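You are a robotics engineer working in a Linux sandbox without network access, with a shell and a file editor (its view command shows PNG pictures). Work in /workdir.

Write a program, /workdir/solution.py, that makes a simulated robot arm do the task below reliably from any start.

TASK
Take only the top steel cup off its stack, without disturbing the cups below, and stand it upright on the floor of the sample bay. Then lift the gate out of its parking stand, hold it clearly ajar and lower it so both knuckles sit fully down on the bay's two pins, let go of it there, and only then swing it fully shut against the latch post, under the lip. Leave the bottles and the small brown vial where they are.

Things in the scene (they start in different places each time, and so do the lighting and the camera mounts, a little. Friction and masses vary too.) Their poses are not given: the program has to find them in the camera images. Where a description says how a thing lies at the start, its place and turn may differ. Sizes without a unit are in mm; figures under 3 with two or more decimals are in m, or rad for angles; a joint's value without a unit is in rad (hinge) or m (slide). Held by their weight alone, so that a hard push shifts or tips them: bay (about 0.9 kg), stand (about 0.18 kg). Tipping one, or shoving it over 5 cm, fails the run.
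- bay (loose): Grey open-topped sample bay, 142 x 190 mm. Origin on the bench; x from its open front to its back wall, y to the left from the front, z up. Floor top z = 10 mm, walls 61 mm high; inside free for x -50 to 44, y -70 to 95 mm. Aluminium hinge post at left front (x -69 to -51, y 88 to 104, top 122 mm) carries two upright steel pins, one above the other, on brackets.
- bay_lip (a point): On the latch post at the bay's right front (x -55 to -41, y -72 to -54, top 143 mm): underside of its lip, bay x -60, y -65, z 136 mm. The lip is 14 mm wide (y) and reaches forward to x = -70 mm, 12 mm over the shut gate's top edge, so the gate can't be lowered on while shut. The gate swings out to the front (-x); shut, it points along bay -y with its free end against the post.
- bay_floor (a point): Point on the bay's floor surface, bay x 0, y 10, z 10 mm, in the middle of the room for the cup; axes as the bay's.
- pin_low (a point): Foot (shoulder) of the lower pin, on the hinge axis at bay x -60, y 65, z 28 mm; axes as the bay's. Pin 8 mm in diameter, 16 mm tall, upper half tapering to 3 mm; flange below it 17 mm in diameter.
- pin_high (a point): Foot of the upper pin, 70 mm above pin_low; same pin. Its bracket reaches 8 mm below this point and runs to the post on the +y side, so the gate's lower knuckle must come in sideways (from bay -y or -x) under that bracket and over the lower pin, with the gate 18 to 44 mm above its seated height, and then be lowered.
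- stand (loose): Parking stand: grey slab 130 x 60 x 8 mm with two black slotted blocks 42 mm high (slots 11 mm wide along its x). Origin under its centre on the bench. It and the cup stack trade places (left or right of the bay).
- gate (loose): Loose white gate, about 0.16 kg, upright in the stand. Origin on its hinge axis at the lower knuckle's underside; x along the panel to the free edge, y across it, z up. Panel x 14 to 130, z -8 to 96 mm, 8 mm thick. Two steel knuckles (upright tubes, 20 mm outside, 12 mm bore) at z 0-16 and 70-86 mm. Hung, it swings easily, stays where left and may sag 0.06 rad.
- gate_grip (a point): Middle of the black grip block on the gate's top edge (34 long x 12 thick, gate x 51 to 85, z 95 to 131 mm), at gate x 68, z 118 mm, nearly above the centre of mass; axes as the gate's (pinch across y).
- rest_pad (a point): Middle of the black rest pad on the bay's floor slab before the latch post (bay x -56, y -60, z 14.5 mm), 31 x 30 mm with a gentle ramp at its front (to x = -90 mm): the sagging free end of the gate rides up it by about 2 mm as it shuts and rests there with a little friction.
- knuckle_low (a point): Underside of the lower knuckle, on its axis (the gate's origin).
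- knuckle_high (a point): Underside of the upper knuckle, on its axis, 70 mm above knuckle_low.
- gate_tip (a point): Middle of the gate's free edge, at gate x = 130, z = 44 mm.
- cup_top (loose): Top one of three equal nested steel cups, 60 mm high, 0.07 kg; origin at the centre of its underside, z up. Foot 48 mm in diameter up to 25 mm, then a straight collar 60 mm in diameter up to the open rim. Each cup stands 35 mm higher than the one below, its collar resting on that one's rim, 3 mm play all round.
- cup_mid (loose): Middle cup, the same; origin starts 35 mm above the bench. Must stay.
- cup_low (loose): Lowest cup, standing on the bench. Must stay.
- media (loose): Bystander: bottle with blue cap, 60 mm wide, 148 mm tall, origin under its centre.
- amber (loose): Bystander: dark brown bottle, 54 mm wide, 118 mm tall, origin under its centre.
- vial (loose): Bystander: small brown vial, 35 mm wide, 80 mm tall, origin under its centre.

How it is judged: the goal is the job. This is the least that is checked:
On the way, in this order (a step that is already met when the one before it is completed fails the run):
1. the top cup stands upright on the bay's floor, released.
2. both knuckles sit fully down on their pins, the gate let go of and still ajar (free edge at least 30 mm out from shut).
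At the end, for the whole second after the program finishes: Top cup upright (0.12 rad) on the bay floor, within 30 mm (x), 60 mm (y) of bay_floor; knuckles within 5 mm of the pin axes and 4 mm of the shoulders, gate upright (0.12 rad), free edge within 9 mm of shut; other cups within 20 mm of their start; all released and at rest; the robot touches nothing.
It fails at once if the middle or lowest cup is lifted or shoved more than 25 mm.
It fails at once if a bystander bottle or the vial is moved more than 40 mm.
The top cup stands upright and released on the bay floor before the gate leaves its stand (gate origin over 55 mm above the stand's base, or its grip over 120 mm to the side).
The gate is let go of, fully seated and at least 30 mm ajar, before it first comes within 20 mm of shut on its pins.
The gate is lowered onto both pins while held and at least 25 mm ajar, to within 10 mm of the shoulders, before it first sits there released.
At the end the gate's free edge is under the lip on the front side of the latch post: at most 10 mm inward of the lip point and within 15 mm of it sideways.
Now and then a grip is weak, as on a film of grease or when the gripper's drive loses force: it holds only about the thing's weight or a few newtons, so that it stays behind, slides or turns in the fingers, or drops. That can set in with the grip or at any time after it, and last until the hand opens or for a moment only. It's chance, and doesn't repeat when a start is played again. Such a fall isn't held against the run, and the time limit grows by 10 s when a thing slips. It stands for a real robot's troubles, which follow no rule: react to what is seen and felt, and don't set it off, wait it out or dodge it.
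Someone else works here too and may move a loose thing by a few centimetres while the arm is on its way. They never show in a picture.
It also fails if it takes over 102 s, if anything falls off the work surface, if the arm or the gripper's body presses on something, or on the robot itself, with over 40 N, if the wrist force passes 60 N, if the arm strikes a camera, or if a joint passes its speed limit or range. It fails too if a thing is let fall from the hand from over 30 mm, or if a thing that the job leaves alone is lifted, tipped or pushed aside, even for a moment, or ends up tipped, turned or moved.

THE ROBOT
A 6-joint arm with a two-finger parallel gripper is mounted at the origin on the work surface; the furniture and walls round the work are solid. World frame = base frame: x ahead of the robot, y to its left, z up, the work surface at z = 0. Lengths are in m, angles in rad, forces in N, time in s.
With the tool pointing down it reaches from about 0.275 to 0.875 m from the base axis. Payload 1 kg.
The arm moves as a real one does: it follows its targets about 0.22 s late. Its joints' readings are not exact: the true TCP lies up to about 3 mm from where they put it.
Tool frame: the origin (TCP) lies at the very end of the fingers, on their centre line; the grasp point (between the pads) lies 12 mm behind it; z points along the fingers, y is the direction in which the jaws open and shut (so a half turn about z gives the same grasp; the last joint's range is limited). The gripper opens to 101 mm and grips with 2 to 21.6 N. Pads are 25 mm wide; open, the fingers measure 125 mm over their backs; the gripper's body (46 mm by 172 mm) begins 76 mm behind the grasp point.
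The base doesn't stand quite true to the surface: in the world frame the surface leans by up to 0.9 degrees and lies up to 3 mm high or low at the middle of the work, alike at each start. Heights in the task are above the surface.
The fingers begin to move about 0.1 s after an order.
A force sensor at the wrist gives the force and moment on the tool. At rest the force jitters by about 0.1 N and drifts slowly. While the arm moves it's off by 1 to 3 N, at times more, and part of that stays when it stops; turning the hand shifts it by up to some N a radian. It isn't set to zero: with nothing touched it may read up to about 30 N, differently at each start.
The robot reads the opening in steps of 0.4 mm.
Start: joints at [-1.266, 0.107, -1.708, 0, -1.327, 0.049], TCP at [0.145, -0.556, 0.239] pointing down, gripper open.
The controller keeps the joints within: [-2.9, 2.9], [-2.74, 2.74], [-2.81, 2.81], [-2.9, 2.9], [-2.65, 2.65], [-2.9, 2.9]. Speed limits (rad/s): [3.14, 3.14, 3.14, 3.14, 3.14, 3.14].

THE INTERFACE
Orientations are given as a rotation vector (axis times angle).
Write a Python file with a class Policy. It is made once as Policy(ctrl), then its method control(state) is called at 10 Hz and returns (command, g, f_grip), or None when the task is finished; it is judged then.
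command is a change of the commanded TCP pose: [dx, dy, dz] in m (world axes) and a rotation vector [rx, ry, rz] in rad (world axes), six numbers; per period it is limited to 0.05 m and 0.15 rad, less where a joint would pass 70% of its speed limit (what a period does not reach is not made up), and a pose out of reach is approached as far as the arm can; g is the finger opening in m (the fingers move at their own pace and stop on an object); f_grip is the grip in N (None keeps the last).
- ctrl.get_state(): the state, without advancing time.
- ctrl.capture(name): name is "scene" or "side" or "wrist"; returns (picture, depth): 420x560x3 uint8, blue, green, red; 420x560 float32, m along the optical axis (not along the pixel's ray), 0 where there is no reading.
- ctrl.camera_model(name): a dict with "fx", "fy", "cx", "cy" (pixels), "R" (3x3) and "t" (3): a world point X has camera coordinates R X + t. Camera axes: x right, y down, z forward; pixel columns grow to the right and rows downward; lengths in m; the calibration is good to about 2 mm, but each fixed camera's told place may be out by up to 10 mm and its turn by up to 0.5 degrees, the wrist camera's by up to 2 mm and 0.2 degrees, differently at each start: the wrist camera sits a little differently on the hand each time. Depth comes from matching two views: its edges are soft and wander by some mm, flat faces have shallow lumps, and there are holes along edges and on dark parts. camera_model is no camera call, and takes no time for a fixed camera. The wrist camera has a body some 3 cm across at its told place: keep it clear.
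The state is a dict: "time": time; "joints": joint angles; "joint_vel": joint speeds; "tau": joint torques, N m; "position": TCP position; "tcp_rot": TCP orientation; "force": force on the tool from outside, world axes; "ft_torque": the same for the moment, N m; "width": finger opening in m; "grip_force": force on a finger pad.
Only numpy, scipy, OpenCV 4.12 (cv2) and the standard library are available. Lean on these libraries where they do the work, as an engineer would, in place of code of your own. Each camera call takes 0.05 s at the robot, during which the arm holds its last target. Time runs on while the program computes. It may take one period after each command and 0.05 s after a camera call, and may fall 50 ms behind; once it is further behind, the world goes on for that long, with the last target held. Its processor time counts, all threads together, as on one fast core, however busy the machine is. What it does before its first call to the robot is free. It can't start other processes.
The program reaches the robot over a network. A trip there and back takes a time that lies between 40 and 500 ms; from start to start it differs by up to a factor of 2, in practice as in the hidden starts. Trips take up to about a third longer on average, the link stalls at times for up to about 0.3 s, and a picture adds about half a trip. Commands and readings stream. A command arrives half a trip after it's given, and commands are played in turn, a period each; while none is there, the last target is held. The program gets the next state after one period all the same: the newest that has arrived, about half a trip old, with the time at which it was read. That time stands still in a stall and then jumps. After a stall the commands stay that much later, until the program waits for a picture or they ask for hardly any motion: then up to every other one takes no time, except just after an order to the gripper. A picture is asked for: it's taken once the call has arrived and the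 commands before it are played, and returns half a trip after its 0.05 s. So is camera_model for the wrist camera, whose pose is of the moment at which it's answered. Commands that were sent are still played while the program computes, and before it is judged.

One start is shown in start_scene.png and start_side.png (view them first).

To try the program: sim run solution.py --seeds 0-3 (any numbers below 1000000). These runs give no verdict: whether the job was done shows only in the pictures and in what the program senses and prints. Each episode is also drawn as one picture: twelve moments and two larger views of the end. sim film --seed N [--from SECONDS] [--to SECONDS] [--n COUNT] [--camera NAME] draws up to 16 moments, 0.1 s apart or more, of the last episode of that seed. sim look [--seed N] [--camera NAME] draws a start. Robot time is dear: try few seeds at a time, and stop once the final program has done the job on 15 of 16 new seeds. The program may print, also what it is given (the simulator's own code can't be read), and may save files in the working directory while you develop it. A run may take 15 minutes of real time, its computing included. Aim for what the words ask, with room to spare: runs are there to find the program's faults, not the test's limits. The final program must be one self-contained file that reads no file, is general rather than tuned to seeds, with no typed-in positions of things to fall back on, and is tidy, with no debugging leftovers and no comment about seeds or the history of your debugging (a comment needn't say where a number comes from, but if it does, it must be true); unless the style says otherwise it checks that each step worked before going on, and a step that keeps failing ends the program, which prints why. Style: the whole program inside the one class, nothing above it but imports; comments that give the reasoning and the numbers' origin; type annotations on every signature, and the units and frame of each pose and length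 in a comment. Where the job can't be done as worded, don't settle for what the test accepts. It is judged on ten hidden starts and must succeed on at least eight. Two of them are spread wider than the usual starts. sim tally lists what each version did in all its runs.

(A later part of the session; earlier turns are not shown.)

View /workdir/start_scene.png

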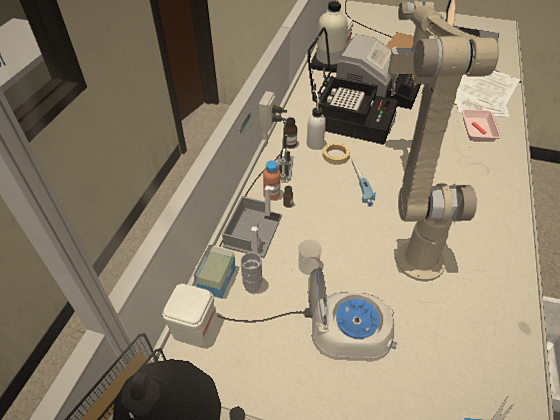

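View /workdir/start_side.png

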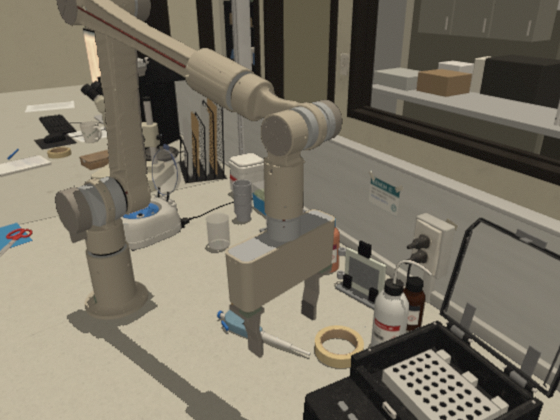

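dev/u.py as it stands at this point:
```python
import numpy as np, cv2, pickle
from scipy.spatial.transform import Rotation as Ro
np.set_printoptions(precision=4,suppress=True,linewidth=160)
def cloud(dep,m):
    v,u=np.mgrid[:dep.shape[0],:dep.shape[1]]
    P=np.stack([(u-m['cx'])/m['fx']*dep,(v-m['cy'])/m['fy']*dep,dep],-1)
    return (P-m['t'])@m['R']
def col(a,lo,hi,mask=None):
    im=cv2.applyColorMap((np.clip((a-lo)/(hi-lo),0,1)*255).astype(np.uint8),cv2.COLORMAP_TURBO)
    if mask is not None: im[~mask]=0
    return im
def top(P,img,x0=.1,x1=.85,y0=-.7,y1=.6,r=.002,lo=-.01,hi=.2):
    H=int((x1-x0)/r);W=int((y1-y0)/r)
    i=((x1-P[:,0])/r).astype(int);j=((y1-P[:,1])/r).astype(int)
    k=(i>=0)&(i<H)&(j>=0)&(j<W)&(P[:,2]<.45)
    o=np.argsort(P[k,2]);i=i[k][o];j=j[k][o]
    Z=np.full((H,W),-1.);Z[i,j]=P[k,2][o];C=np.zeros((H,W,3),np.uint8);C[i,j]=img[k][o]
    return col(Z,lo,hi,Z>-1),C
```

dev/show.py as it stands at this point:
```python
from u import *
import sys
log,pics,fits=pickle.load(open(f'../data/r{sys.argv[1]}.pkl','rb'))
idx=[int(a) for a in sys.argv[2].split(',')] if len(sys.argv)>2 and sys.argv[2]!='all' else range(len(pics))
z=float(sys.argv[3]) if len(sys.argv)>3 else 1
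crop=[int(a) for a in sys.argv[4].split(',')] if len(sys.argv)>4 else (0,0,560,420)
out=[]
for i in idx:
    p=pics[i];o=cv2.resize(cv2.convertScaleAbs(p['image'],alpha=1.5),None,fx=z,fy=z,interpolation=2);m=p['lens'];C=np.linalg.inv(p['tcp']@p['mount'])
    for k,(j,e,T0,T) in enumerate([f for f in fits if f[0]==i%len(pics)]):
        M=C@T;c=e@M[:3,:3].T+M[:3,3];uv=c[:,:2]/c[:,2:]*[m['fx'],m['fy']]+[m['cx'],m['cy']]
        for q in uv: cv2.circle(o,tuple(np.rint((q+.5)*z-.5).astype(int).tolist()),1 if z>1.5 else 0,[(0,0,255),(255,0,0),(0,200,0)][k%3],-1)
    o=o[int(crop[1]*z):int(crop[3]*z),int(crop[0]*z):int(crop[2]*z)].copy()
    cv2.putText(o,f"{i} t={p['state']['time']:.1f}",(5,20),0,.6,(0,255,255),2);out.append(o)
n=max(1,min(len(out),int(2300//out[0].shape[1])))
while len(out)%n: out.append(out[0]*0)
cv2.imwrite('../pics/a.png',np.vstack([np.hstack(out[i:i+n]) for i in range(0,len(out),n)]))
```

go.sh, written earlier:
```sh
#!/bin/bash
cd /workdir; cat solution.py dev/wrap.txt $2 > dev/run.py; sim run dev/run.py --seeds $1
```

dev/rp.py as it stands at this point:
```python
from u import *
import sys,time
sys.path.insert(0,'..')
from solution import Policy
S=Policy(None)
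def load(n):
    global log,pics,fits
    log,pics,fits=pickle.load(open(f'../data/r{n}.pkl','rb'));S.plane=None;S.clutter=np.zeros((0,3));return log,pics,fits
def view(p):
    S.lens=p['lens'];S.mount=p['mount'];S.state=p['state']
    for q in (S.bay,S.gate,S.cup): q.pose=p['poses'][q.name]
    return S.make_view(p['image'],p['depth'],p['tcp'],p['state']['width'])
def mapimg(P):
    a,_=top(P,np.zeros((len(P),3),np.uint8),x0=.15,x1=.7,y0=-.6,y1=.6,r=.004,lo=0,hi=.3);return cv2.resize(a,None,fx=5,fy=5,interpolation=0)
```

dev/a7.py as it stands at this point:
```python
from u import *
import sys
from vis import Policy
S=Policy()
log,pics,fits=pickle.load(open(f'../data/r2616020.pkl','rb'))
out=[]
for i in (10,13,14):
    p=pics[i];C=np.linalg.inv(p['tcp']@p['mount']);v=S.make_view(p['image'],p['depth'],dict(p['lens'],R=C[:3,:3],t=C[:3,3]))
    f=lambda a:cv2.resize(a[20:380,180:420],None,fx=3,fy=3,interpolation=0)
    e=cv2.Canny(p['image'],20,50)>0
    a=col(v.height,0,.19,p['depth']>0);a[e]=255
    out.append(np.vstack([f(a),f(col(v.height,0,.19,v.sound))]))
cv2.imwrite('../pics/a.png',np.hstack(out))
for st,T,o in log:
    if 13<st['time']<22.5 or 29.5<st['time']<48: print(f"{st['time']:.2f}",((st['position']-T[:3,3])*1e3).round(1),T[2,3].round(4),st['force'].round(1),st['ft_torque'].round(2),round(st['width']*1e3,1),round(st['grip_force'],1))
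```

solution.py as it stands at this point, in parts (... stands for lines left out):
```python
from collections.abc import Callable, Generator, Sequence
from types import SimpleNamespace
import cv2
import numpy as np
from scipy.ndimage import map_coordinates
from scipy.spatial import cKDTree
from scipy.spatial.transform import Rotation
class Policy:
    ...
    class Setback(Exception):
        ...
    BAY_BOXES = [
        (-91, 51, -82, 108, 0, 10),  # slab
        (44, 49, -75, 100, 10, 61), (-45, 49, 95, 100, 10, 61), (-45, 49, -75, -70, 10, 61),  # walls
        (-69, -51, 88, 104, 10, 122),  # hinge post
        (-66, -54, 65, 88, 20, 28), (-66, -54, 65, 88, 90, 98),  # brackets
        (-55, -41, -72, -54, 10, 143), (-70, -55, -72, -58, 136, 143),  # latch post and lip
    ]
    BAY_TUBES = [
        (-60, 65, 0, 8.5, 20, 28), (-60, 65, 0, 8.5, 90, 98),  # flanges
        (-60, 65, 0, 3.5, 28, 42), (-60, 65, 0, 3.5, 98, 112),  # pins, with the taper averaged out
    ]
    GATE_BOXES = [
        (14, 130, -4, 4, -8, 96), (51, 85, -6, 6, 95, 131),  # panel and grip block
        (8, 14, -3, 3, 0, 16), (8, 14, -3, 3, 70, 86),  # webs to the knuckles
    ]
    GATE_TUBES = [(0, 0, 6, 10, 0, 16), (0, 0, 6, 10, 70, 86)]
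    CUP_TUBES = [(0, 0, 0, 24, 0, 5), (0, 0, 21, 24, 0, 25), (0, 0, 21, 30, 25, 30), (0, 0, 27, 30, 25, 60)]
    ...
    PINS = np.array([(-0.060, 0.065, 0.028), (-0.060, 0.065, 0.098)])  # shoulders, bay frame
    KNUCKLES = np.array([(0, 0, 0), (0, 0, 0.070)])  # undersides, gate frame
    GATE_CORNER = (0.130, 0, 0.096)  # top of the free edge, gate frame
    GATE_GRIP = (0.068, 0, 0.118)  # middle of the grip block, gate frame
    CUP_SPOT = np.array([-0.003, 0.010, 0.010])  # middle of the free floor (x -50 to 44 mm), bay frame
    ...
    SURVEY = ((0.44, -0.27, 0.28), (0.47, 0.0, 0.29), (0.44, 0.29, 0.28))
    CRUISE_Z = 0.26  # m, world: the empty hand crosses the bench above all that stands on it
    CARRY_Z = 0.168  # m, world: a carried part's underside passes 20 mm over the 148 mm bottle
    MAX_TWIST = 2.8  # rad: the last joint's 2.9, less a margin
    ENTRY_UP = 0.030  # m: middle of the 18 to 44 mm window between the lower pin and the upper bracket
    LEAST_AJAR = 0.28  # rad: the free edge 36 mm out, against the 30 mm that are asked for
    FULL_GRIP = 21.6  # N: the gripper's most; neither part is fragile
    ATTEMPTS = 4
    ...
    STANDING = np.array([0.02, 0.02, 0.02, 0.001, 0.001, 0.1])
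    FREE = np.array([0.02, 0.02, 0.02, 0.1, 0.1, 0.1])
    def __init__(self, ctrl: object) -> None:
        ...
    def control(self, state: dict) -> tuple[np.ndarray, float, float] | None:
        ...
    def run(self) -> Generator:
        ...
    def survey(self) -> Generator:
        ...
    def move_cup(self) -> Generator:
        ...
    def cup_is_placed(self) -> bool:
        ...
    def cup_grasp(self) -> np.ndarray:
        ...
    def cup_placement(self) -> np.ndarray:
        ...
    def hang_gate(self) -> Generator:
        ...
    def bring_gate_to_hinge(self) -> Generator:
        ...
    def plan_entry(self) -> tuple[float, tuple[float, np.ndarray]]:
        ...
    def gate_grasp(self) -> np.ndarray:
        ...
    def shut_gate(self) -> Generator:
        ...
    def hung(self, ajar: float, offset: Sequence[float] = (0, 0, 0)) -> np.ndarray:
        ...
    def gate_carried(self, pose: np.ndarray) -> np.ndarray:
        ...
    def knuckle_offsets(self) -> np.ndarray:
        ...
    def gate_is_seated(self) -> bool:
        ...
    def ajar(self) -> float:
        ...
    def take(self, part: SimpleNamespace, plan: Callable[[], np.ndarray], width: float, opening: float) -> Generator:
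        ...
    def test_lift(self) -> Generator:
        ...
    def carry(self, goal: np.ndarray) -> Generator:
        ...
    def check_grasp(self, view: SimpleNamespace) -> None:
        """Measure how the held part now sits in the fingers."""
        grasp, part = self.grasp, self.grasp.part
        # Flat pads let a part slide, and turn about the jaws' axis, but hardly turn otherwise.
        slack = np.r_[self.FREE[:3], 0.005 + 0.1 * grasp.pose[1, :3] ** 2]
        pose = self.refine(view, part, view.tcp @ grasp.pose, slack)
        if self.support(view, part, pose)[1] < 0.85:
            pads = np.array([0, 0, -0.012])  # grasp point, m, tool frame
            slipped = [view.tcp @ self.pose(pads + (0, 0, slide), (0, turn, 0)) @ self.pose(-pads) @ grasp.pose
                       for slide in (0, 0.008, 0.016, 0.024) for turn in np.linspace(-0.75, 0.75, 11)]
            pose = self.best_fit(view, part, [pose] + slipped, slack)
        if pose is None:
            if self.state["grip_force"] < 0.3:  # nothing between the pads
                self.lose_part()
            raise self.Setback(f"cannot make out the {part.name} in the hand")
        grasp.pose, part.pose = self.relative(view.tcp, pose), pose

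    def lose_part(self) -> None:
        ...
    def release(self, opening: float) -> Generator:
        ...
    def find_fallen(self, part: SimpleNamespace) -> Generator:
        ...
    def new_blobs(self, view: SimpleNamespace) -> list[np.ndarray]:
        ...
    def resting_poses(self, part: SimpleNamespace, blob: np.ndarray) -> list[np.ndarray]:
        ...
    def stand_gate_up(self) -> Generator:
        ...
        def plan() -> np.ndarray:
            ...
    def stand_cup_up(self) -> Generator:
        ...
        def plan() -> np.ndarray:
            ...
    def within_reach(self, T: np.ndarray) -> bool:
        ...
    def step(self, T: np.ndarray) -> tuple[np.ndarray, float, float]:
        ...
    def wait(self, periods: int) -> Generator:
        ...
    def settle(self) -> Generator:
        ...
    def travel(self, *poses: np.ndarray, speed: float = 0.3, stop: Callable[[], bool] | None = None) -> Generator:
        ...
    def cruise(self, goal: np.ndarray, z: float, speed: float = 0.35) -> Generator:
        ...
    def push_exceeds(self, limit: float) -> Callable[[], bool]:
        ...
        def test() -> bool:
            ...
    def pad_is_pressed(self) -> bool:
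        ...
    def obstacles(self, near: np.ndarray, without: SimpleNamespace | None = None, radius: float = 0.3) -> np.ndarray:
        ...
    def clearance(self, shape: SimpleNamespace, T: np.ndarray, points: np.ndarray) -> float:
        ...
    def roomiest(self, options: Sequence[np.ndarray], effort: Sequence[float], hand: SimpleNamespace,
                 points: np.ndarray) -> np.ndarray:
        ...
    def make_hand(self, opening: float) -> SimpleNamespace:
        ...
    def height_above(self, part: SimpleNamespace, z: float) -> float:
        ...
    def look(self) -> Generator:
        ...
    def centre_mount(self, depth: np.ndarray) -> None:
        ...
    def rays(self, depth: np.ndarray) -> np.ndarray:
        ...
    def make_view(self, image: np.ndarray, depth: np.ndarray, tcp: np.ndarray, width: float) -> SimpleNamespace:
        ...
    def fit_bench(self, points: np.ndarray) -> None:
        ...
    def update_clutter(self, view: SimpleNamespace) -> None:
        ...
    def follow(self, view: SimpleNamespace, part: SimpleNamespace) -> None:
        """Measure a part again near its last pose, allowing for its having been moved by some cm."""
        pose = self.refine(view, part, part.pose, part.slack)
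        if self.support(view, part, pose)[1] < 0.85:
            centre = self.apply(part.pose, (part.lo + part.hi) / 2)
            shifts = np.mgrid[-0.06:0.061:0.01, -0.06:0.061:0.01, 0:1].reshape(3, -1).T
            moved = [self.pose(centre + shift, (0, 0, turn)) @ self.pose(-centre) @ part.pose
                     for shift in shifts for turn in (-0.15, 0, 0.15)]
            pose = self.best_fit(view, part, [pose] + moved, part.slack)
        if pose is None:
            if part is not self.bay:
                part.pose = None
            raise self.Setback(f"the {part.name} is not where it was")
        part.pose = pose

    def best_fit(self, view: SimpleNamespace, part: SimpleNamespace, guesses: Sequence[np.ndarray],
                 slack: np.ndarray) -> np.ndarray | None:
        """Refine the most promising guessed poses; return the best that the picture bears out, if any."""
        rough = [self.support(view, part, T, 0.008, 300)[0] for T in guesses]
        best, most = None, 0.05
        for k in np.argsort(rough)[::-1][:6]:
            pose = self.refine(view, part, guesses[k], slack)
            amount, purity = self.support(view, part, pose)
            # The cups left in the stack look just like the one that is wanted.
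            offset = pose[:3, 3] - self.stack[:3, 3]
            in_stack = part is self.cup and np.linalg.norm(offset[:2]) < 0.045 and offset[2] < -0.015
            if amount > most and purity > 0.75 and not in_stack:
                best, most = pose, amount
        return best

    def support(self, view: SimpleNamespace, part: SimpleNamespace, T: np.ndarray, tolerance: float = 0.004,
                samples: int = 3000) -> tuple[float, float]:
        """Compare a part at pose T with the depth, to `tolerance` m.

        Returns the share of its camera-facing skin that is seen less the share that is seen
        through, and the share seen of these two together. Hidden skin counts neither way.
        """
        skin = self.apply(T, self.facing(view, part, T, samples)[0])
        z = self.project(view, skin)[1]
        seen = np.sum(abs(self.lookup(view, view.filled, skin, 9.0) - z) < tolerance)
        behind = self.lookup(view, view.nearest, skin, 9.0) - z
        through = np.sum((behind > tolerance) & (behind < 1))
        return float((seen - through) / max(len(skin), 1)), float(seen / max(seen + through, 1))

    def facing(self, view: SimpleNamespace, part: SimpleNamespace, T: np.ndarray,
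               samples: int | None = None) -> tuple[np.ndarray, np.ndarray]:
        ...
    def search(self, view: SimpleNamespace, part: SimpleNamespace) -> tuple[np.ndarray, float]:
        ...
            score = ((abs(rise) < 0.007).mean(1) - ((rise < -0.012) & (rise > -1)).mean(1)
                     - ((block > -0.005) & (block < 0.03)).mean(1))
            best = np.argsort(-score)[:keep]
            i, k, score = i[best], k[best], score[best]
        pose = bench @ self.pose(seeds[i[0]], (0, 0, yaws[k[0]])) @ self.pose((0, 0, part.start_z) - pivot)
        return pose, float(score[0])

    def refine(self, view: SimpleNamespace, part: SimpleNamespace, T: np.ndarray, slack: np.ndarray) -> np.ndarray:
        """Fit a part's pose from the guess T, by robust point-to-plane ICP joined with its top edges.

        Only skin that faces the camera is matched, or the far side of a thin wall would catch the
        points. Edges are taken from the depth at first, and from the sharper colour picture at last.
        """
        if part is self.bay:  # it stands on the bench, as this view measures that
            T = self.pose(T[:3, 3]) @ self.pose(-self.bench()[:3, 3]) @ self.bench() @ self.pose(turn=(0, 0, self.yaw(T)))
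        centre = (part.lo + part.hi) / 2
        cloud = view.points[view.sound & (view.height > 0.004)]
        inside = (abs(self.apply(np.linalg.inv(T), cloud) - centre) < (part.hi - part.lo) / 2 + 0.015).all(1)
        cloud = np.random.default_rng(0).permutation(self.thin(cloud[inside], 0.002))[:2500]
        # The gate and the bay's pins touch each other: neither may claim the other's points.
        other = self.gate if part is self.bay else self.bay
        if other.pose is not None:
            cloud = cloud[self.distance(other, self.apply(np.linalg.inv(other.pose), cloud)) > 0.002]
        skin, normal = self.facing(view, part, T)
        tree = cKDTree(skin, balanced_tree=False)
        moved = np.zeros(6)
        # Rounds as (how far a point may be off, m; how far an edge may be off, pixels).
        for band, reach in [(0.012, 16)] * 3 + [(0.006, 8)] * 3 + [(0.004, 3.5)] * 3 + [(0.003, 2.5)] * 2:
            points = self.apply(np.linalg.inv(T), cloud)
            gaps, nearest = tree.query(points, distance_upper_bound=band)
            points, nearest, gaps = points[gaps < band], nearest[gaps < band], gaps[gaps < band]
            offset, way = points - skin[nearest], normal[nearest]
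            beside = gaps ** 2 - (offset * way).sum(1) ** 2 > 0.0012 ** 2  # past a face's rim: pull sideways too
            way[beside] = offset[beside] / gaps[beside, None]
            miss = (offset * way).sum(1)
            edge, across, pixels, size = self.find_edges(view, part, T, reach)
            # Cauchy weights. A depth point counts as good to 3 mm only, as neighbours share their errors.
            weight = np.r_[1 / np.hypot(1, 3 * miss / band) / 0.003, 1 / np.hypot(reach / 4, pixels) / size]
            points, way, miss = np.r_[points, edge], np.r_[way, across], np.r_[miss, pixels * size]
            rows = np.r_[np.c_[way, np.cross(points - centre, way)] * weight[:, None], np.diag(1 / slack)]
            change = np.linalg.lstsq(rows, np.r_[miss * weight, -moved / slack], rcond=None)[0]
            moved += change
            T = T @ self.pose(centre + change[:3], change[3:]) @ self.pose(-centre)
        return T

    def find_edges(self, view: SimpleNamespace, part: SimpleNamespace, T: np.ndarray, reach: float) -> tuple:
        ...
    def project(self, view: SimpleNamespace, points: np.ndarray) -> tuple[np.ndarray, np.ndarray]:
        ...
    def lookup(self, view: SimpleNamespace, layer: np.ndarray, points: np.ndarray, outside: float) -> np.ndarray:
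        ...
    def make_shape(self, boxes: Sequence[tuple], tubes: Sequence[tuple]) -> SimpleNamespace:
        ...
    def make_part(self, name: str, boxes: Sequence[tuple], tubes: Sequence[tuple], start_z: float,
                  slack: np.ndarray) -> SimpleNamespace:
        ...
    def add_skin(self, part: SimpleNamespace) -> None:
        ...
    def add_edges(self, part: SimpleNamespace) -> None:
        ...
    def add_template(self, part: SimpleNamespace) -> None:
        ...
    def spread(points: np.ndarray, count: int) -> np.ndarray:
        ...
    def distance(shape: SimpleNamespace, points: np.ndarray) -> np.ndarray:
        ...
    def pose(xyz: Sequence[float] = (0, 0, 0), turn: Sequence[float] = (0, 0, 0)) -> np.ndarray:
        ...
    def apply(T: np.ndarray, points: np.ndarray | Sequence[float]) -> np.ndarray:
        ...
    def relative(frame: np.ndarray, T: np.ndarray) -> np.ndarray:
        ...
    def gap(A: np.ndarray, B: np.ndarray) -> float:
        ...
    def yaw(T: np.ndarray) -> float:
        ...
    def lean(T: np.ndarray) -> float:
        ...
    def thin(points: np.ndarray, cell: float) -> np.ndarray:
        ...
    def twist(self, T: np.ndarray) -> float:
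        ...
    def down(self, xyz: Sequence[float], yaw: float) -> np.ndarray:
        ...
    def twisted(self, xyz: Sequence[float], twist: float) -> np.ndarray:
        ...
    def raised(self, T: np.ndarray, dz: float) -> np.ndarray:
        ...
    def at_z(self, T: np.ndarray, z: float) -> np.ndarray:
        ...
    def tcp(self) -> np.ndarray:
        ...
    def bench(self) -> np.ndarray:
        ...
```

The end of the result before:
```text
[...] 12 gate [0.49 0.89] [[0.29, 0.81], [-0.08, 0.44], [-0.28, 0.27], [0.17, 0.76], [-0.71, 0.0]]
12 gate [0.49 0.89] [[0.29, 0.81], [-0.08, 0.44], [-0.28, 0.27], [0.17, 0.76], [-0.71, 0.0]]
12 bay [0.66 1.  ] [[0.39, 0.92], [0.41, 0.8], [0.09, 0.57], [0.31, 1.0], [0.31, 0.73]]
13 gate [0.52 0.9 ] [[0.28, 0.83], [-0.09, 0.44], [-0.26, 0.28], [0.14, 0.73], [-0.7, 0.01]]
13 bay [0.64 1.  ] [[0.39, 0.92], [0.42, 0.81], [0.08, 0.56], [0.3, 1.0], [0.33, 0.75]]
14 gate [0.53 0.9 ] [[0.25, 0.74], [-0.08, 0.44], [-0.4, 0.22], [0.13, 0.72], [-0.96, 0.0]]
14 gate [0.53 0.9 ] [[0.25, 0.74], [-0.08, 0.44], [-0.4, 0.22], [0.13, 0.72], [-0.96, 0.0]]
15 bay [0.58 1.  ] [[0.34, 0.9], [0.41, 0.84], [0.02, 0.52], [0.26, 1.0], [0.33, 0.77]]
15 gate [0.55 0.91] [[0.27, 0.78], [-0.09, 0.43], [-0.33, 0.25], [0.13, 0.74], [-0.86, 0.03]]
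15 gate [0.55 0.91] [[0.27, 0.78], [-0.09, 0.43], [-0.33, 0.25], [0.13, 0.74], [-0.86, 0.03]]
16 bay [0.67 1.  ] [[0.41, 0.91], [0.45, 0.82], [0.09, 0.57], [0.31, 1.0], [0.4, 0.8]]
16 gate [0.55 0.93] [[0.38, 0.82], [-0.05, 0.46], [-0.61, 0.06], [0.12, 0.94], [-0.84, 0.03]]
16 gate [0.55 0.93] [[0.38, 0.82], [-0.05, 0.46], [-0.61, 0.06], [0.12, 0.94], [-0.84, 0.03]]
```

```bash
cd /workdir; python3 - <<'E'
s=open('solution.py').read()
assert s.count("self.support(view, part, pose)[1] < 0.85")==2
s=s.replace("self.support(view, part, pose)[1] < 0.85","not self.is_sure(view, part, pose)")
s=s.replace("best, most = None, 0.05","best, most = None, 0.3")
s=s.replace('''    def support(self''','''    def is_sure(self, view: SimpleNamespace, part: SimpleNamespace, T: np.ndarray) -> bool:
        """Whether a fit scores as right ones did in wrist pictures (from 0.47 and 0.88 up)."""
        amount, purity = self.support(view, part, T)
        return amount > 0.45 and purity > 0.87

    def support(self''')
open('solution.py','w').write(s)
E
cat > dev/a13.py <<'E'
from rp import *
from types import SimpleNamespace as NS
log,pics,fits=load(sys.argv[1]);rng=np.random.default_rng(1);done=set()
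for i,e,T0,T in fits:
    v=view(pics[i]);part=[q for q in (S.bay,S.gate,S.cup) if len(q.edge)==len(e)][0]
    if (i,part.name) in done: continue
    done.add((i,part.name));held=part is not S.bay and pics[i]['state']['grip_force']>5;errs=[];t=time.process_time()
    for k in range(8):
        try:
            if held:
                pads=np.array([0,0,-.012]);D=S.pose(pads+(rng.uniform(-.004,.004),0,rng.uniform(0,.022)),(0,rng.uniform(-.5,.5),0))@S.pose(-pads)
                S.grasp=NS(part=part,pose=np.linalg.inv(D)@S.relative(v.tcp,T),opening=.1);S.check_grasp(v)
            else:
                a=rng.uniform(0,6.3);r=rng.uniform(.015,.05);c=S.apply(T,(part.lo+part.hi)/2)
                part.pose=S.pose(c+(r*np.cos(a),r*np.sin(a),0),(0,0,rng.uniform(-.2,.2)))@S.pose(-c)@T;S.grasp=None;S.follow(v,part)
            pts=np.array([(0,0,0),(0,0,.06)]) if part is S.cup else part.edge[::20]
            errs.append(round(1e3*np.linalg.norm(S.apply(part.pose,pts)-S.apply(T,pts),axis=1).max(),1))
        except S.Setback as x: errs.append('X')
    print(i,part.name,'held' if held else '',*errs,'| t',round((time.process_time()-t)/8,2))
E
cd dev; OMP_NUM_THREADS=1 python3 a13.py 2687526
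```

```text
3 cup  0.1 0.4 2.5 0.1 0.2 0.4 0.1 0.1 | t 0.13
4 cup held 1.5 12.8 0.5 1.1 0.1 0.2 2.6 9.4 | t 0.1
5 cup held 0.6 1.3 1.9 1.0 0.5 0.5 2.4 0.0 | t 0.1
5 bay  0.0 0.0 0.0 0.0 0.2 0.0 0.0 5.6 | t 0.28
6 cup held 0.2 0.1 1.8 0.6 0.5 0.8 0.3 0.1 | t 0.05
7 bay  0.0 0.0 0.3 14.1 0.1 0.1 0.2 1.0 | t 0.24
7 cup  0.2 0.2 1.7 0.4 0.3 0.3 0.2 0.3 | t 0.1
8 gate  0.2 0.4 0.2 0.2 0.1 0.6 0.4 0.4 | t 0.16
9 gate held 0.1 0.0 0.0 0.1 0.2 0.1 0.2 0.1 | t 0.04
10 gate held 0.1 0.6 0.7 0.2 0.1 0.1 0.9 0.0 | t 0.04
10 bay  0.0 0.0 2.5 0.1 0.0 0.0 0.1 0.0 | t 0.33
11 gate held 0.2 0.2 0.8 0.3 0.5 0.4 0.5 1.2 | t 0.07
11 bay  0.1 0.4 0.1 0.2 0.1 0.1 0.1 0.0 | t 0.3
12 gate held 0.1 0.2 0.5 0.5 0.2 0.3 0.2 0.2 | t 0.04
12 bay  8.6 5.1 0.0 0.1 0.0 0.1 0.1 0.1 | t 0.31
13 gate held 0.2 0.0 0.0 0.1 0.1 0.3 0.0 0.0 | t 0.06
13 bay  0.1 0.1 0.1 0.0 0.0 0.9 12.4 0.1 | t 0.35
14 gate  1.1 0.1 0.1 X 0.1 0.0 1.1 0.9 | t 0.17
15 bay  0.0 0.0 1.2 0.0 0.0 0.1 0.0 0.0 | t 0.39
15 gate  1.0 0.6 0.7 2.4 0.7 0.7 0.8 0.4 | t 0.18
16 bay  0.1 0.1 0.1 0.0 0.1 0.1 0.1 0.1 | t 0.28
16 gate  0.3 0.3 0.2 0.3 0.2 0.2 0.3 0.2 | t 0.18
```

```bash
cd /workdir; python3 - <<'E'
s=open('solution.py').read()
a='''    def refine(self, view: SimpleNamespace, part: SimpleNamespace, T: np.ndarray, slack: np.ndarray) -> np.ndarray:
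        """Fit a part's pose from the guess T, by robust'''
assert a in s
s=s.replace(a,'''    def refine(self, view: SimpleNamespace, part: SimpleNamespace, T: np.ndarray, slack: np.ndarray) -> np.ndarray:
        """Fit a part's pose from the guess T, starting afresh while a fit still moves it by over 4 mm."""
        ends = np.array([part.lo, part.hi])
        for _ in range(3):
            before, T = T, self.fit(view, part, T, slack)
            if np.linalg.norm(self.apply(T, ends) - self.apply(before, ends), axis=1).max() < 0.004:
                break
        return T

    def fit(self, view: SimpleNamespace, part: SimpleNamespace, T: np.ndarray, slack: np.ndarray) -> np.ndarray:
        """Improve a part's pose T by robust''')
s=s.replace("for turn in (-0.15, 0, 0.15)]","for turn in (-0.2, -0.1, 0, 0.1, 0.2)]").replace("np.argsort(rough)[::-1][:6]","np.argsort(rough)[::-1][:5]")
open('solution.py','w').write(s)
E
cd dev; OMP_NUM_THREADS=1 python3 a13.py 2687526; cd ..; dev/go.sh 1,7-11
```

```text
3 cup  0.1 0.1 0.3 0.1 0.1 0.4 0.1 0.2 | t 0.17
4 cup held 0.0 0.4 0.1 14.8 0.0 1.3 0.5 0.2 | t 0.07
5 cup held 0.1 0.3 0.3 0.0 0.1 0.1 0.5 0.0 | t 0.07
5 bay  0.1 0.0 0.2 0.0 0.1 0.1 0.1 0.1 | t 0.11
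6 cup held 0.0 0.0 0.8 0.1 0.1 0.1 0.1 0.0 | t 0.06
7 bay  0.3 0.0 0.0 0.0 0.0 0.1 0.0 0.0 | t 0.18
7 cup  0.1 0.0 0.2 0.2 0.1 0.1 0.1 0.3 | t 0.08
8 gate  0.2 0.2 0.2 0.3 0.2 0.2 0.2 0.3 | t 0.2
9 gate held 0.0 0.0 0.0 0.1 0.0 0.0 0.0 0.0 | t 0.03
10 gate held 0.0 0.1 0.0 0.0 0.0 0.0 0.1 0.0 | t 0.05
10 bay  0.0 0.0 0.0 0.0 0.0 0.0 0.0 0.1 | t 0.19
11 gate held 0.8 0.8 0.8 0.7 0.8 0.7 0.6 0.8 | t 0.04
11 bay  0.1 0.0 0.0 0.0 0.0 0.1 0.0 0.0 | t 0.26
12 gate held 0.1 0.2 0.1 0.2 0.2 0.2 0.2 0.2 | t 0.06
12 bay  0.0 0.0 0.0 0.0 0.0 0.0 0.0 0.0 | t 0.4
13 gate held 0.0 0.1 0.1 0.0 0.1 0.0 0.2 0.3 | t 0.04
13 bay  0.1 0.1 0.1 0.0 0.1 0.1 0.1 0.1 | t 0.32
14 gate  0.1 0.1 0.1 0.1 0.0 0.1 0.1 0.1 | t 0.11
15 bay  0.1 0.1 0.1 0.1 0.0 0.0 0.1 0.1 | t 0.52
15 gate  0.9 0.9 0.8 0.9 0.9 0.9 0.9 0.9 | t 0.28
16 bay  0.1 0.1 0.1 0.1 0.0 0.1 0.0 0.1 | t 0.25
16 gate  0.2 0.1 0.1 0.1 0.2 0.2 0.2 0.2 | t 0.17
seed 1: ran (54.64 s, 1.74 s of it while the program computed)
  peaks (forces smoothed over 0.04 s; joint_speed as a share of its limit): {'wrist_N': 3.41, 'joint_speed': 0.48}
  printed:
    Done: the cup is in the bay and the gate is hung and shut.
    end: cup [-1.9  9.   9.1] knuckles [[0.7, 1.0, -1.2], [-0.1, -1.4, -1.2]] out 2.1 bay [ 0.546 -0.04 ] 0.17
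    log 2718545
seed 7: ran (52.33 s, 1.92 s of it while the program computed)
  peaks (forces smoothed over 0.04 s; joint_speed as a share of its limit): {'wrist_N': 3.34, 'joint_speed': 0.44}
  printed:
    Done: the cup is in the bay and the gate is hung and shut.
    end: cup [-8.   8.7  9.2] knuckles [[0.3, 1.4, -0.1], [-0.6, -1.8, -0.2]] out 2.2 bay [0.569 0.004] 0.12
    log 2718731
seed 8: ran (53.06 s, 2.04 s of it while the program computed)
  peaks (forces smoothed over 0.04 s; joint_speed as a share of its limit): {'wrist_N': 3.64, 'joint_speed': 0.51}; upsets: ['bay was moved 16 mm at 19.9 s']
  printed:
    Done: the cup is in the bay and the gate is hung and shut.
    end: cup [-14.6 -13.3   8.9] knuckles [[-0.3, 1.7, -0.4], [-1.1, -0.7, -0.5]] out 3.2 bay [0.555 0.017] 0.14
    log 2718364
seed 9: ran (52.4 s, 1.92 s of it while the program computed)
  peaks (forces smoothed over 0.04 s; joint_speed as a share of its limit): {'wrist_N': 3.36, 'joint_speed': 0.51}; upsets: ['bay was moved 22 mm at 19.5 s']
  printed:
    Done: the cup is in the bay and the gate is hung and shut.
    end: cup [14.9 21.   8.9] knuckles [[0.6, 1.1, -0.6], [-0.6, -1.2, -0.7]] out 3.0 bay [0.527 0.018] -0.15
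    log 2718795
seed 10: ran (53.13 s, 1.64 s of it while the program computed)
  peaks (forces smoothed over 0.04 s; joint_speed as a share of its limit): {'wrist_N': 3.68, 'joint_speed': 0.45}
  printed:
    Done: the cup is in the bay and the gate is hung and shut.
    end: cup [-1.2 -3.4  9.3] knuckles [[-0.2, 0.6, -1.0], [-0.9, -2.0, -1.1]] out 2.7 bay [0.528 0.03 ] 0.12
    log 2723756
seed 11: ran (55.64 s, 1.89 s of it while the program computed)
  peaks (forces smoothed over 0.04 s; joint_speed as a share of its limit): {'wrist_N': 3.63, 'joint_speed': 0.44}
  printed:
    Done: the cup is in the bay and the gate is hung and shut.
    end: cup [-9.8 12.3  9.3] knuckles [[0.6, 1.4, -0.4], [-0.6, -1.5, -0.5]] out 2.5 bay [0.526 0.045] -0.17
    log 2724639
seed 1 drawn, picture: /workdir/pics/film_19_1.png
seed 7 drawn, picture: /workdir/pics/film_19_7.png
seed 8 drawn, picture: /workdir/pics/film_19_8.png
seed 9 drawn, picture: /workdir/pics/film_19_9.png
seed 10 drawn, picture: /workdir/pics/film_19_10.png
seed 11 drawn, picture: /workdir/pics/film_19_11.png
6 run
```

```bash
cd /workdir; sed -n 10,22p data/r2718364.txt; echo; sed -n 10,22p data/r2718795.txt; grep -h -E "entry|gate room" data/r2718545.txt data/r2718731.txt data/r2723756.txt data/r2724639.txt; cd dev; python3 - <<'E'
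from u import *
for n,t0 in ((2718364,19.9),(2718795,19.5),(2639772,5.7)):
    log,pics,fits=pickle.load(open(f'../data/r{n}.pkl','rb'));print(n,[round(p['state']['time'],2) for p in pics[:8]])
    for st,T,o in log:
        if t0-1<st['time']<t0+(3.5 if t0>9 else .5): print(f"{st['time']:.2f}",st['position'].round(3),st['force'].round(1))
E
```

```text
8.3 [2] room 30.0 twist -0.6 wall 0.6532
11.8 [3] follow cup sup [0.81 0.97] shift [2.4 1.6 0.7] lean 0.007  w 100.6 pad 0.0
11.8 [3] room 30.0 twist -0.6 wall 0.6532
15.0 [4] held cup sup [0.79 0.98] shift [ 0.2 -0.4  0.6] lean 0.008  w 59.6 pad 21.59
15.4 [4] room 16.0 twist -2.8 wall 0.6532
18.9 [5] held cup sup [0.79 0.98] shift [-0.   0.1  0.1] lean 0.01  w 59.6 pad 21.59
18.9 [5] follow bay sup [0.57 0.99] shift [ 2.6 -0.   0.4] lean 0.006  w 59.6 pad 21.59
18.9 [5] room 16.0 twist -2.8 wall 0.6532
21.4 [6] held cup sup [0.81 0.99] shift [ 0.  -0.1 -0.1] lean 0.008  w 59.6 pad 21.59
24.5 [7] follow bay sup [0.71 1.  ] shift [ 9.3 13.2  0.4] lean 0.005  w 75.9 pad 0.0
24.5 [7] follow cup sup [0.74 0.96] shift [-0.6 -0.6 -1.4] lean 0.021  w 75.9 pad 0.0
24.5 [7] gate room 30.0
29.9 [8] follow gate sup [0.6  0.94] shift [ 2.9 -1.2  0.1] lean 0.012  w 60.0 pad 0.0

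8.2 [2] room 30.0 twist -0.8 wall 0.6527
11.6 [3] follow cup sup [0.82 0.97] shift [ 1.6 -1.4  0.1] lean 0.019  w 100.6 pad 0.0
11.6 [3] room 30.0 twist -0.8 wall 0.6527
14.8 [4] held cup sup [0.77 0.97] shift [0.1 0.3 0.2] lean 0.015  w 59.6 pad 21.59
15.3 [4] room 13.3 twist -2.8 wall 0.6527
18.5 [5] held cup sup [0.77 0.96] shift [-0.1 -0.   0. ] lean 0.015  w 59.6 pad 21.59
18.5 [5] follow bay sup [0.55 0.99] shift [ 0.6 -1.1 -0. ] lean 0.009  w 59.6 pad 21.59
18.5 [5] room 13.1 twist -2.8 wall 0.6527
21.0 [6] held cup sup [0.77 0.97] shift [ 0.  -0.1  0.1] lean 0.014  w 59.6 pad 21.59
24.2 [7] follow bay sup [0.69 0.99] shift [-15.2 -15.1   0.7] lean 0.008  w 75.9 pad 0.0
24.2 [7] follow cup sup [0.75 0.97] shift [ 3.2 -5.2 -1.8] lean 0.023  w 75.9 pad 0.0
24.2 [7] gate room 30.0
29.5 [8] follow gate sup [0.61 0.96] shift [ 1.5  1.3 -0.1] lean 0.007  w 60.0 pad 0.0
25.8 [7] gate room 30.0
31.4 [8] gate room 30.0
35.3 [9] entry (0.28, (0.08000000000000002, array([-0.03,  0.  ,  0.03]))) 0.02 0.016
38.8 [10] entry (0.28, (0.08000000000000002, array([-0.03,  0.  ,  0.03]))) 0.018 0.017
23.9 [7] gate room 30.0
29.1 [8] gate room 30.0
32.9 [9] entry (0.55, (0.55, array([-0.03,  0.  ,  0.03]))) 0.03 0.03
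36.1 [10] entry (0.55, (0.55, array([-0.03,  0.  ,  0.03]))) 0.03 0.03
24.4 [7] gate room 30.0
29.8 [8] gate room 30.0
33.6 [9] entry (0.55, (0.55, array([-0.03,  0.  ,  0.03]))) 0.03 0.03
37.2 [10] entry (0.55, (0.55, array([-0.03,  0.  ,  0.03]))) 0.03 0.03
26.6 [7] gate room 19.7
31.8 [8] gate room 12.7
35.8 [9] entry (0.55, (0.55, array([-0.03,  0.  ,  0.03]))) 0.03 0.03
39.0 [10] entry (0.55, (0.55, array([-0.03,  0.  ,  0.03]))) 0.03 0.03
2718364 [3.97, 6.12, 8.33, 11.8, 14.97, 18.88, 21.37, 24.51]
19.08 [0.541 0.003 0.204] [-2.   9.7  5.9]
19.18 [0.541 0.003 0.204] [-2.4  9.2  5.9]
19.28 [0.541 0.003 0.204] [-2.2  9.6  5.9]
19.38 [0.541 0.003 0.204] [-1.5  9.8  6.3]
19.49 [0.542 0.003 0.204] [-2.2 10.   6. ]
19.58 [0.543 0.003 0.203] [-2.3  9.6  5.7]
19.68 [0.543 0.003 0.203] [-2.7 10.3  6.8]
19.78 [0.545 0.003 0.2  ] [-2.7  9.4  6.9]
19.88 [0.545 0.003 0.192] [-2.1  9.7  7.3]
19.98 [0.544 0.003 0.181] [-1.8  9.7  5.8]
20.07 [0.543 0.003 0.169] [-1.8 10.6  7.6]
20.18 [0.543 0.003 0.154] [-1.2  9.2  6.4]
20.28 [0.543 0.003 0.141] [-2.5  9.3  7.5]
20.38 [0.544 0.003 0.128] [-2.4  7.9  7.2]
20.48 [0.544 0.003 0.115] [-3.7  9.6  5.1]
20.52 [0.544 0.002 0.108] [-3.3  9.8  4.7]
20.52 [0.544 0.002 0.108] [-3.3  9.8  4.7]
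20.78 [0.543 0.002 0.076] [-2.3  9.8  4.8]
20.88 [0.543 0.002 0.07 ] [-2.4  9.8  6. ]
20.98 [0.544 0.002 0.068] [-2.4  8.7  6.3]
21.08 [0.544 0.002 0.066] [-2.6  9.8  6. ]
21.18 [0.544 0.002 0.065] [-1.8  9.   5.8]
21.52 [0.543 0.002 0.064] [-2.4  9.1  5.8]
21.62 [0.543 0.003 0.064] [-1.9  9.3  5.6]
21.70 [0.544 0.002 0.063] [-2.6  9.3  5.9]
21.82 [0.543 0.003 0.061] [-2.   9.5  6.2]
21.92 [0.543 0.002 0.058] [-3.   9.   6.1]
22.01 [0.543 0.002 0.055] [-1.5  9.3  6.1]
22.12 [0.543 0.003 0.052] [-2.8  8.7  5.6]
22.22 [0.543 0.002 0.049] [-2.4  8.5  5.9]
22.31 [0.543 0.002 0.046] [-1.7  9.1  5.7]
22.43 [0.543 0.002 0.044] [-2.1  9.6  5.6]
22.51 [0.543 0.002 0.044] [-1.7 10.   5.6]
22.62 [0.543 0.002 0.044] [-2.   9.5  6.3]
22.72 [0.544 0.002 0.044] [-1.9  9.5  6.6]
22.82 [0.544 0.003 0.044] [-2.2  9.   6.7]
22.92 [0.543 0.002 0.044] [-2.4  9.2  6.8]
23.01 [0.543 0.002 0.044] [-2.   9.3  7. ]
23.12 [0.542 0.002 0.044] [-2.1  9.6  7.1]
23.23 [0.54  0.002 0.049] [-2.7  8.7  5.8]
23.32 [0.541 0.002 0.061] [-2.7  7.6  5.2]
2718795 [3.98, 6.03, 8.22, 11.64, 14.84, 18.51, 21.03, 24.18]
18.71 [0.541 0.043 0.204] [-8.1 -5.4 -7.2]
18.82 [0.541 0.043 0.204] [-8.2 -5.2 -7.2]
18.91 [0.541 0.043 0.204] [-8.  -5.2 -7.2]
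19.02 [0.541 0.043 0.204] [-8.3 -5.4 -7.1]
19.12 [0.541 0.043 0.204] [-8.3 -5.4 -7.2]
19.22 [0.542 0.042 0.204] [-7.8 -5.5 -7. ]
19.32 [0.542 0.042 0.204] [-7.8 -5.4 -6.7]
19.40 [0.543 0.042 0.202] [-7.9 -5.5 -6.2]
19.50 [0.543 0.042 0.195] [-7.5 -5.1 -6.5]
19.62 [0.542 0.042 0.181] [-10.6  -5.7  -7.7]
19.72 [0.542 0.042 0.168] [-8.1 -5.1 -6.9]
19.79 [0.542 0.042 0.159] [-7.5 -4.3 -6.7]
19.92 [0.542 0.042 0.142] [-8.9 -6.8 -7. ]
20.01 [0.542 0.042 0.129] [-7.3 -5.8 -6.6]
20.10 [0.542 0.042 0.117] [-7.6 -4.9 -8.5]
20.21 [0.542 0.042 0.102] [-7.1 -5.6 -6.4]
20.30 [0.542 0.042 0.09 ] [-8.1 -4.8 -8. ]
20.41 [0.542 0.042 0.078] [-7.  -3.4 -7. ]
20.50 [0.542 0.042 0.072] [-7.5 -6.  -7.1]
20.60 [0.542 0.042 0.069] [-7.9 -5.1 -7.4]
20.70 [0.542 0.042 0.067] [-7.5 -5.1 -6.9]
20.79 [0.542 0.042 0.067] [-8.  -5.2 -7.2]
21.18 [0.542 0.042 0.066] [-7.7 -5.5 -7.1]
21.28 [0.542 0.042 0.066] [-8.  -5.3 -6.8]
21.38 [0.542 0.042 0.065] [-8.4 -5.7 -7. ]
21.48 [0.542 0.042 0.063] [-8.7 -5.2 -7.1]
21.59 [0.542 0.042 0.06 ] [-8.1 -5.6 -7.2]
21.69 [0.542 0.042 0.057] [-8.5 -5.3 -7.4]
21.78 [0.542 0.042 0.054] [-7.7 -5.1 -6.9]
21.89 [0.542 0.042 0.05 ] [-7.3 -4.9 -6.6]
21.99 [0.542 0.042 0.048] [-8.3 -5.2 -6.7]
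22.08 [0.542 0.042 0.046] [-8.1 -5.4 -7.1]
22.18 [0.542 0.042 0.046] [-7.7 -5.2 -6.6]
22.28 [0.542 0.042 0.046] [-8.1 -5.2 -7.2]
22.39 [0.54  0.043 0.046] [-10.6  -2.1  -5.3]
22.48 [0.541 0.042 0.045] [-8.9 -4.9 -6.3]
22.59 [0.542 0.042 0.045] [-8.4 -5.  -6.5]
22.69 [0.542 0.042 0.045] [-8.4 -4.9 -6.3]
22.78 [0.541 0.041 0.046] [-8.6 -5.1 -6.2]
22.88 [0.541 0.041 0.05 ] [-8.2 -5.7 -6.9]
22.98 [0.541 0.041 0.063] [-7.1 -2.6 -8.2]
2639772 [4.27, 6.51, 8.72, 10.6, 13.72, 16.72, 21.61, 24.61]
4.74 [ 0.442 -0.275  0.287] [ 1.6  0.1 -0.3]
4.85 [ 0.443 -0.27   0.287] [ 1.1  0.7 -1.5]
4.93 [ 0.443 -0.259  0.285] [ 1.6 -0.2 -1.2]
5.04 [ 0.446 -0.238  0.284] [ 2.2 -0.1 -1. ]
5.13 [ 0.449 -0.214  0.284] [ 3.3 -0.3 -0.5]
5.25 [ 0.453 -0.18   0.285] [ 2.7 -2.5  0.7]
5.34 [ 0.456 -0.154  0.286] [ 1.3 -0.1  0.6]
5.42 [ 0.458 -0.131  0.286] [1.7 1.3 1.1]
5.54 [ 0.463 -0.092  0.288] [ 3.5  0.3 -2.6]
5.65 [ 0.466 -0.06   0.289] [2.5 1.  1.8]
5.75 [ 0.468 -0.035  0.289] [2.6 1.8 1.1]
5.83 [ 0.468 -0.019  0.289] [ 1.6  0.7 -0.7]
5.93 [ 0.469 -0.009  0.29 ] [1.7 2.  0.5]
6.03 [ 0.469 -0.004  0.29 ] [1.3 0.6 0.2]
6.14 [ 0.47  -0.002  0.29 ] [ 1.6  0.2 -0.1]
```

```bash
cd /workdir/dev; python3 - <<'E'
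from u import *
for n in (2718364,2718731):
    log,pics,fits=pickle.load(open(f'../data/r{n}.pkl','rb'));t0=pics[-2]['state']['time'];p0=pics[-2]['tcp']
    print(' '.join(f"{(st['position']-p0[:3,3])@p0[:3,1]*1e3:.1f}:{st['grip_force']:.2f}" for st,T,o in log if t0-2<st['time']<t0+3.5))
E
tail -n 4 ../data/r2718364.txt ../data/r2718731.txt; python3 show.py 2718364 -2,-1 3 180,0,440,380
```

View /workdir/pics/a.png

```text
-41.4:0.00 -38.3:0.00 -35.2:0.00 -32.1:0.00 -28.9:0.00 -25.6:0.02 -22.0:0.03 -18.9:0.02 -15.6:0.02 -11.9:0.02 -8.8:0.05 -6.6:0.38 -3.3:0.10 -1.6:0.10 -0.8:0.08 -0.5:0.09 -0.5:0.09 -0.1:0.09 0.0:0.09 0.0:0.09 0.3:0.09 0.9:0.09 1.5:0.09 1.8:0.09 2.1:0.11 2.4:0.12 2.6:0.12 2.9:0.13 3.1:0.13 3.2:0.19 3.2:0.31 3.3:0.44 3.3:0.58 3.4:0.76 3.5:0.97 3.5:1.21 3.6:1.41 3.6:1.58 4.3:1.33 4.5:0.32 1.9:0.00 -0.7:0.00 -5.0:0.00 -6.3:0.00 -7.8:0.00 -8.4:0.00 -7.4:0.00 -8.0:0.00 -9.3:0.00 -11.2:0.00 -13.4:0.00 -15.3:0.00
-44.7:0.00 -41.9:0.00 -39.5:0.00 -35.9:0.00 -32.3:0.01 -29.3:0.01 -25.6:0.02 -22.5:0.02 -19.4:0.02 -15.6:0.02 -12.5:0.02 -9.2:0.03 -6.7:0.40 -3.3:0.09 -1.7:0.11 -0.7:0.07 -0.4:0.07 -0.2:0.08 0.0:0.07 0.1:0.07 0.4:0.07 1.0:0.08 1.4:0.08 1.7:0.08 1.9:0.08 2.1:0.10 2.4:0.11 2.6:0.11 2.8:0.11 2.9:0.18 2.9:0.29 3.0:0.45 3.0:0.58 3.1:0.77 3.1:1.01 3.2:1.22 3.2:1.36 3.2:1.54 3.2:0.81 2.5:0.00 -1.2:0.00 -4.6:0.00 -6.7:0.00 -8.4:0.00 -8.7:0.00 -8.0:0.00 -8.9:0.00 -10.4:0.00 -12.7:0.00 -14.7:0.00 -16.5:0.00 -17.5:0.00
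==> ../data/r2718364.txt <==
47.5 [15] follow bay sup [0.61 1.  ] shift [ 0.4 -1.  -0.1] lean 0.005  w 56.1 pad 0.09
47.5 [15] follow gate sup [0.49 0.88] shift [-1.1  0.2  0.1] lean 0.054 kn [[-1.3, 1.5, -0.0], [0.5, -1.6, -0.1]] out 5.1 w 56.1 pad 0.09
51.6 [16] follow bay sup [0.69 0.99] shift [ 0.2 -0.4 -0. ] lean 0.004  w 56.1 pad 0.0
51.6 [16] follow gate sup [0.57 0.94] shift [ 1.  -0.2 -0.5] lean 0.036 kn [[-0.3, 1.7, -0.4], [-1.1, -0.7, -0.5]] out 3.2 w 56.1 pad 0.0

==> ../data/r2718731.txt <==
47.0 [15] follow bay sup [0.61 1.  ] shift [ 0.3 -1.1  0.3] lean 0.007  w 56.1 pad 0.07
47.0 [15] follow gate sup [0.58 0.93] shift [-0.5  0.7 -0.1] lean 0.057 kn [[-0.5, 2.0, -0.4], [1.0, -1.5, -0.5]] out 4.1 w 56.1 pad 0.07
50.9 [16] follow bay sup [0.68 1.  ] shift [-1.  -0.6  0.4] lean 0.006  w 56.1 pad 0.0
50.9 [16] follow gate sup [0.52 0.88] shift [-0.1 -0.9  0.5] lean 0.045 kn [[0.3, 1.4, -0.1], [-0.6, -1.8, -0.2]] out 2.2 w 56.1 pad 0.0
```

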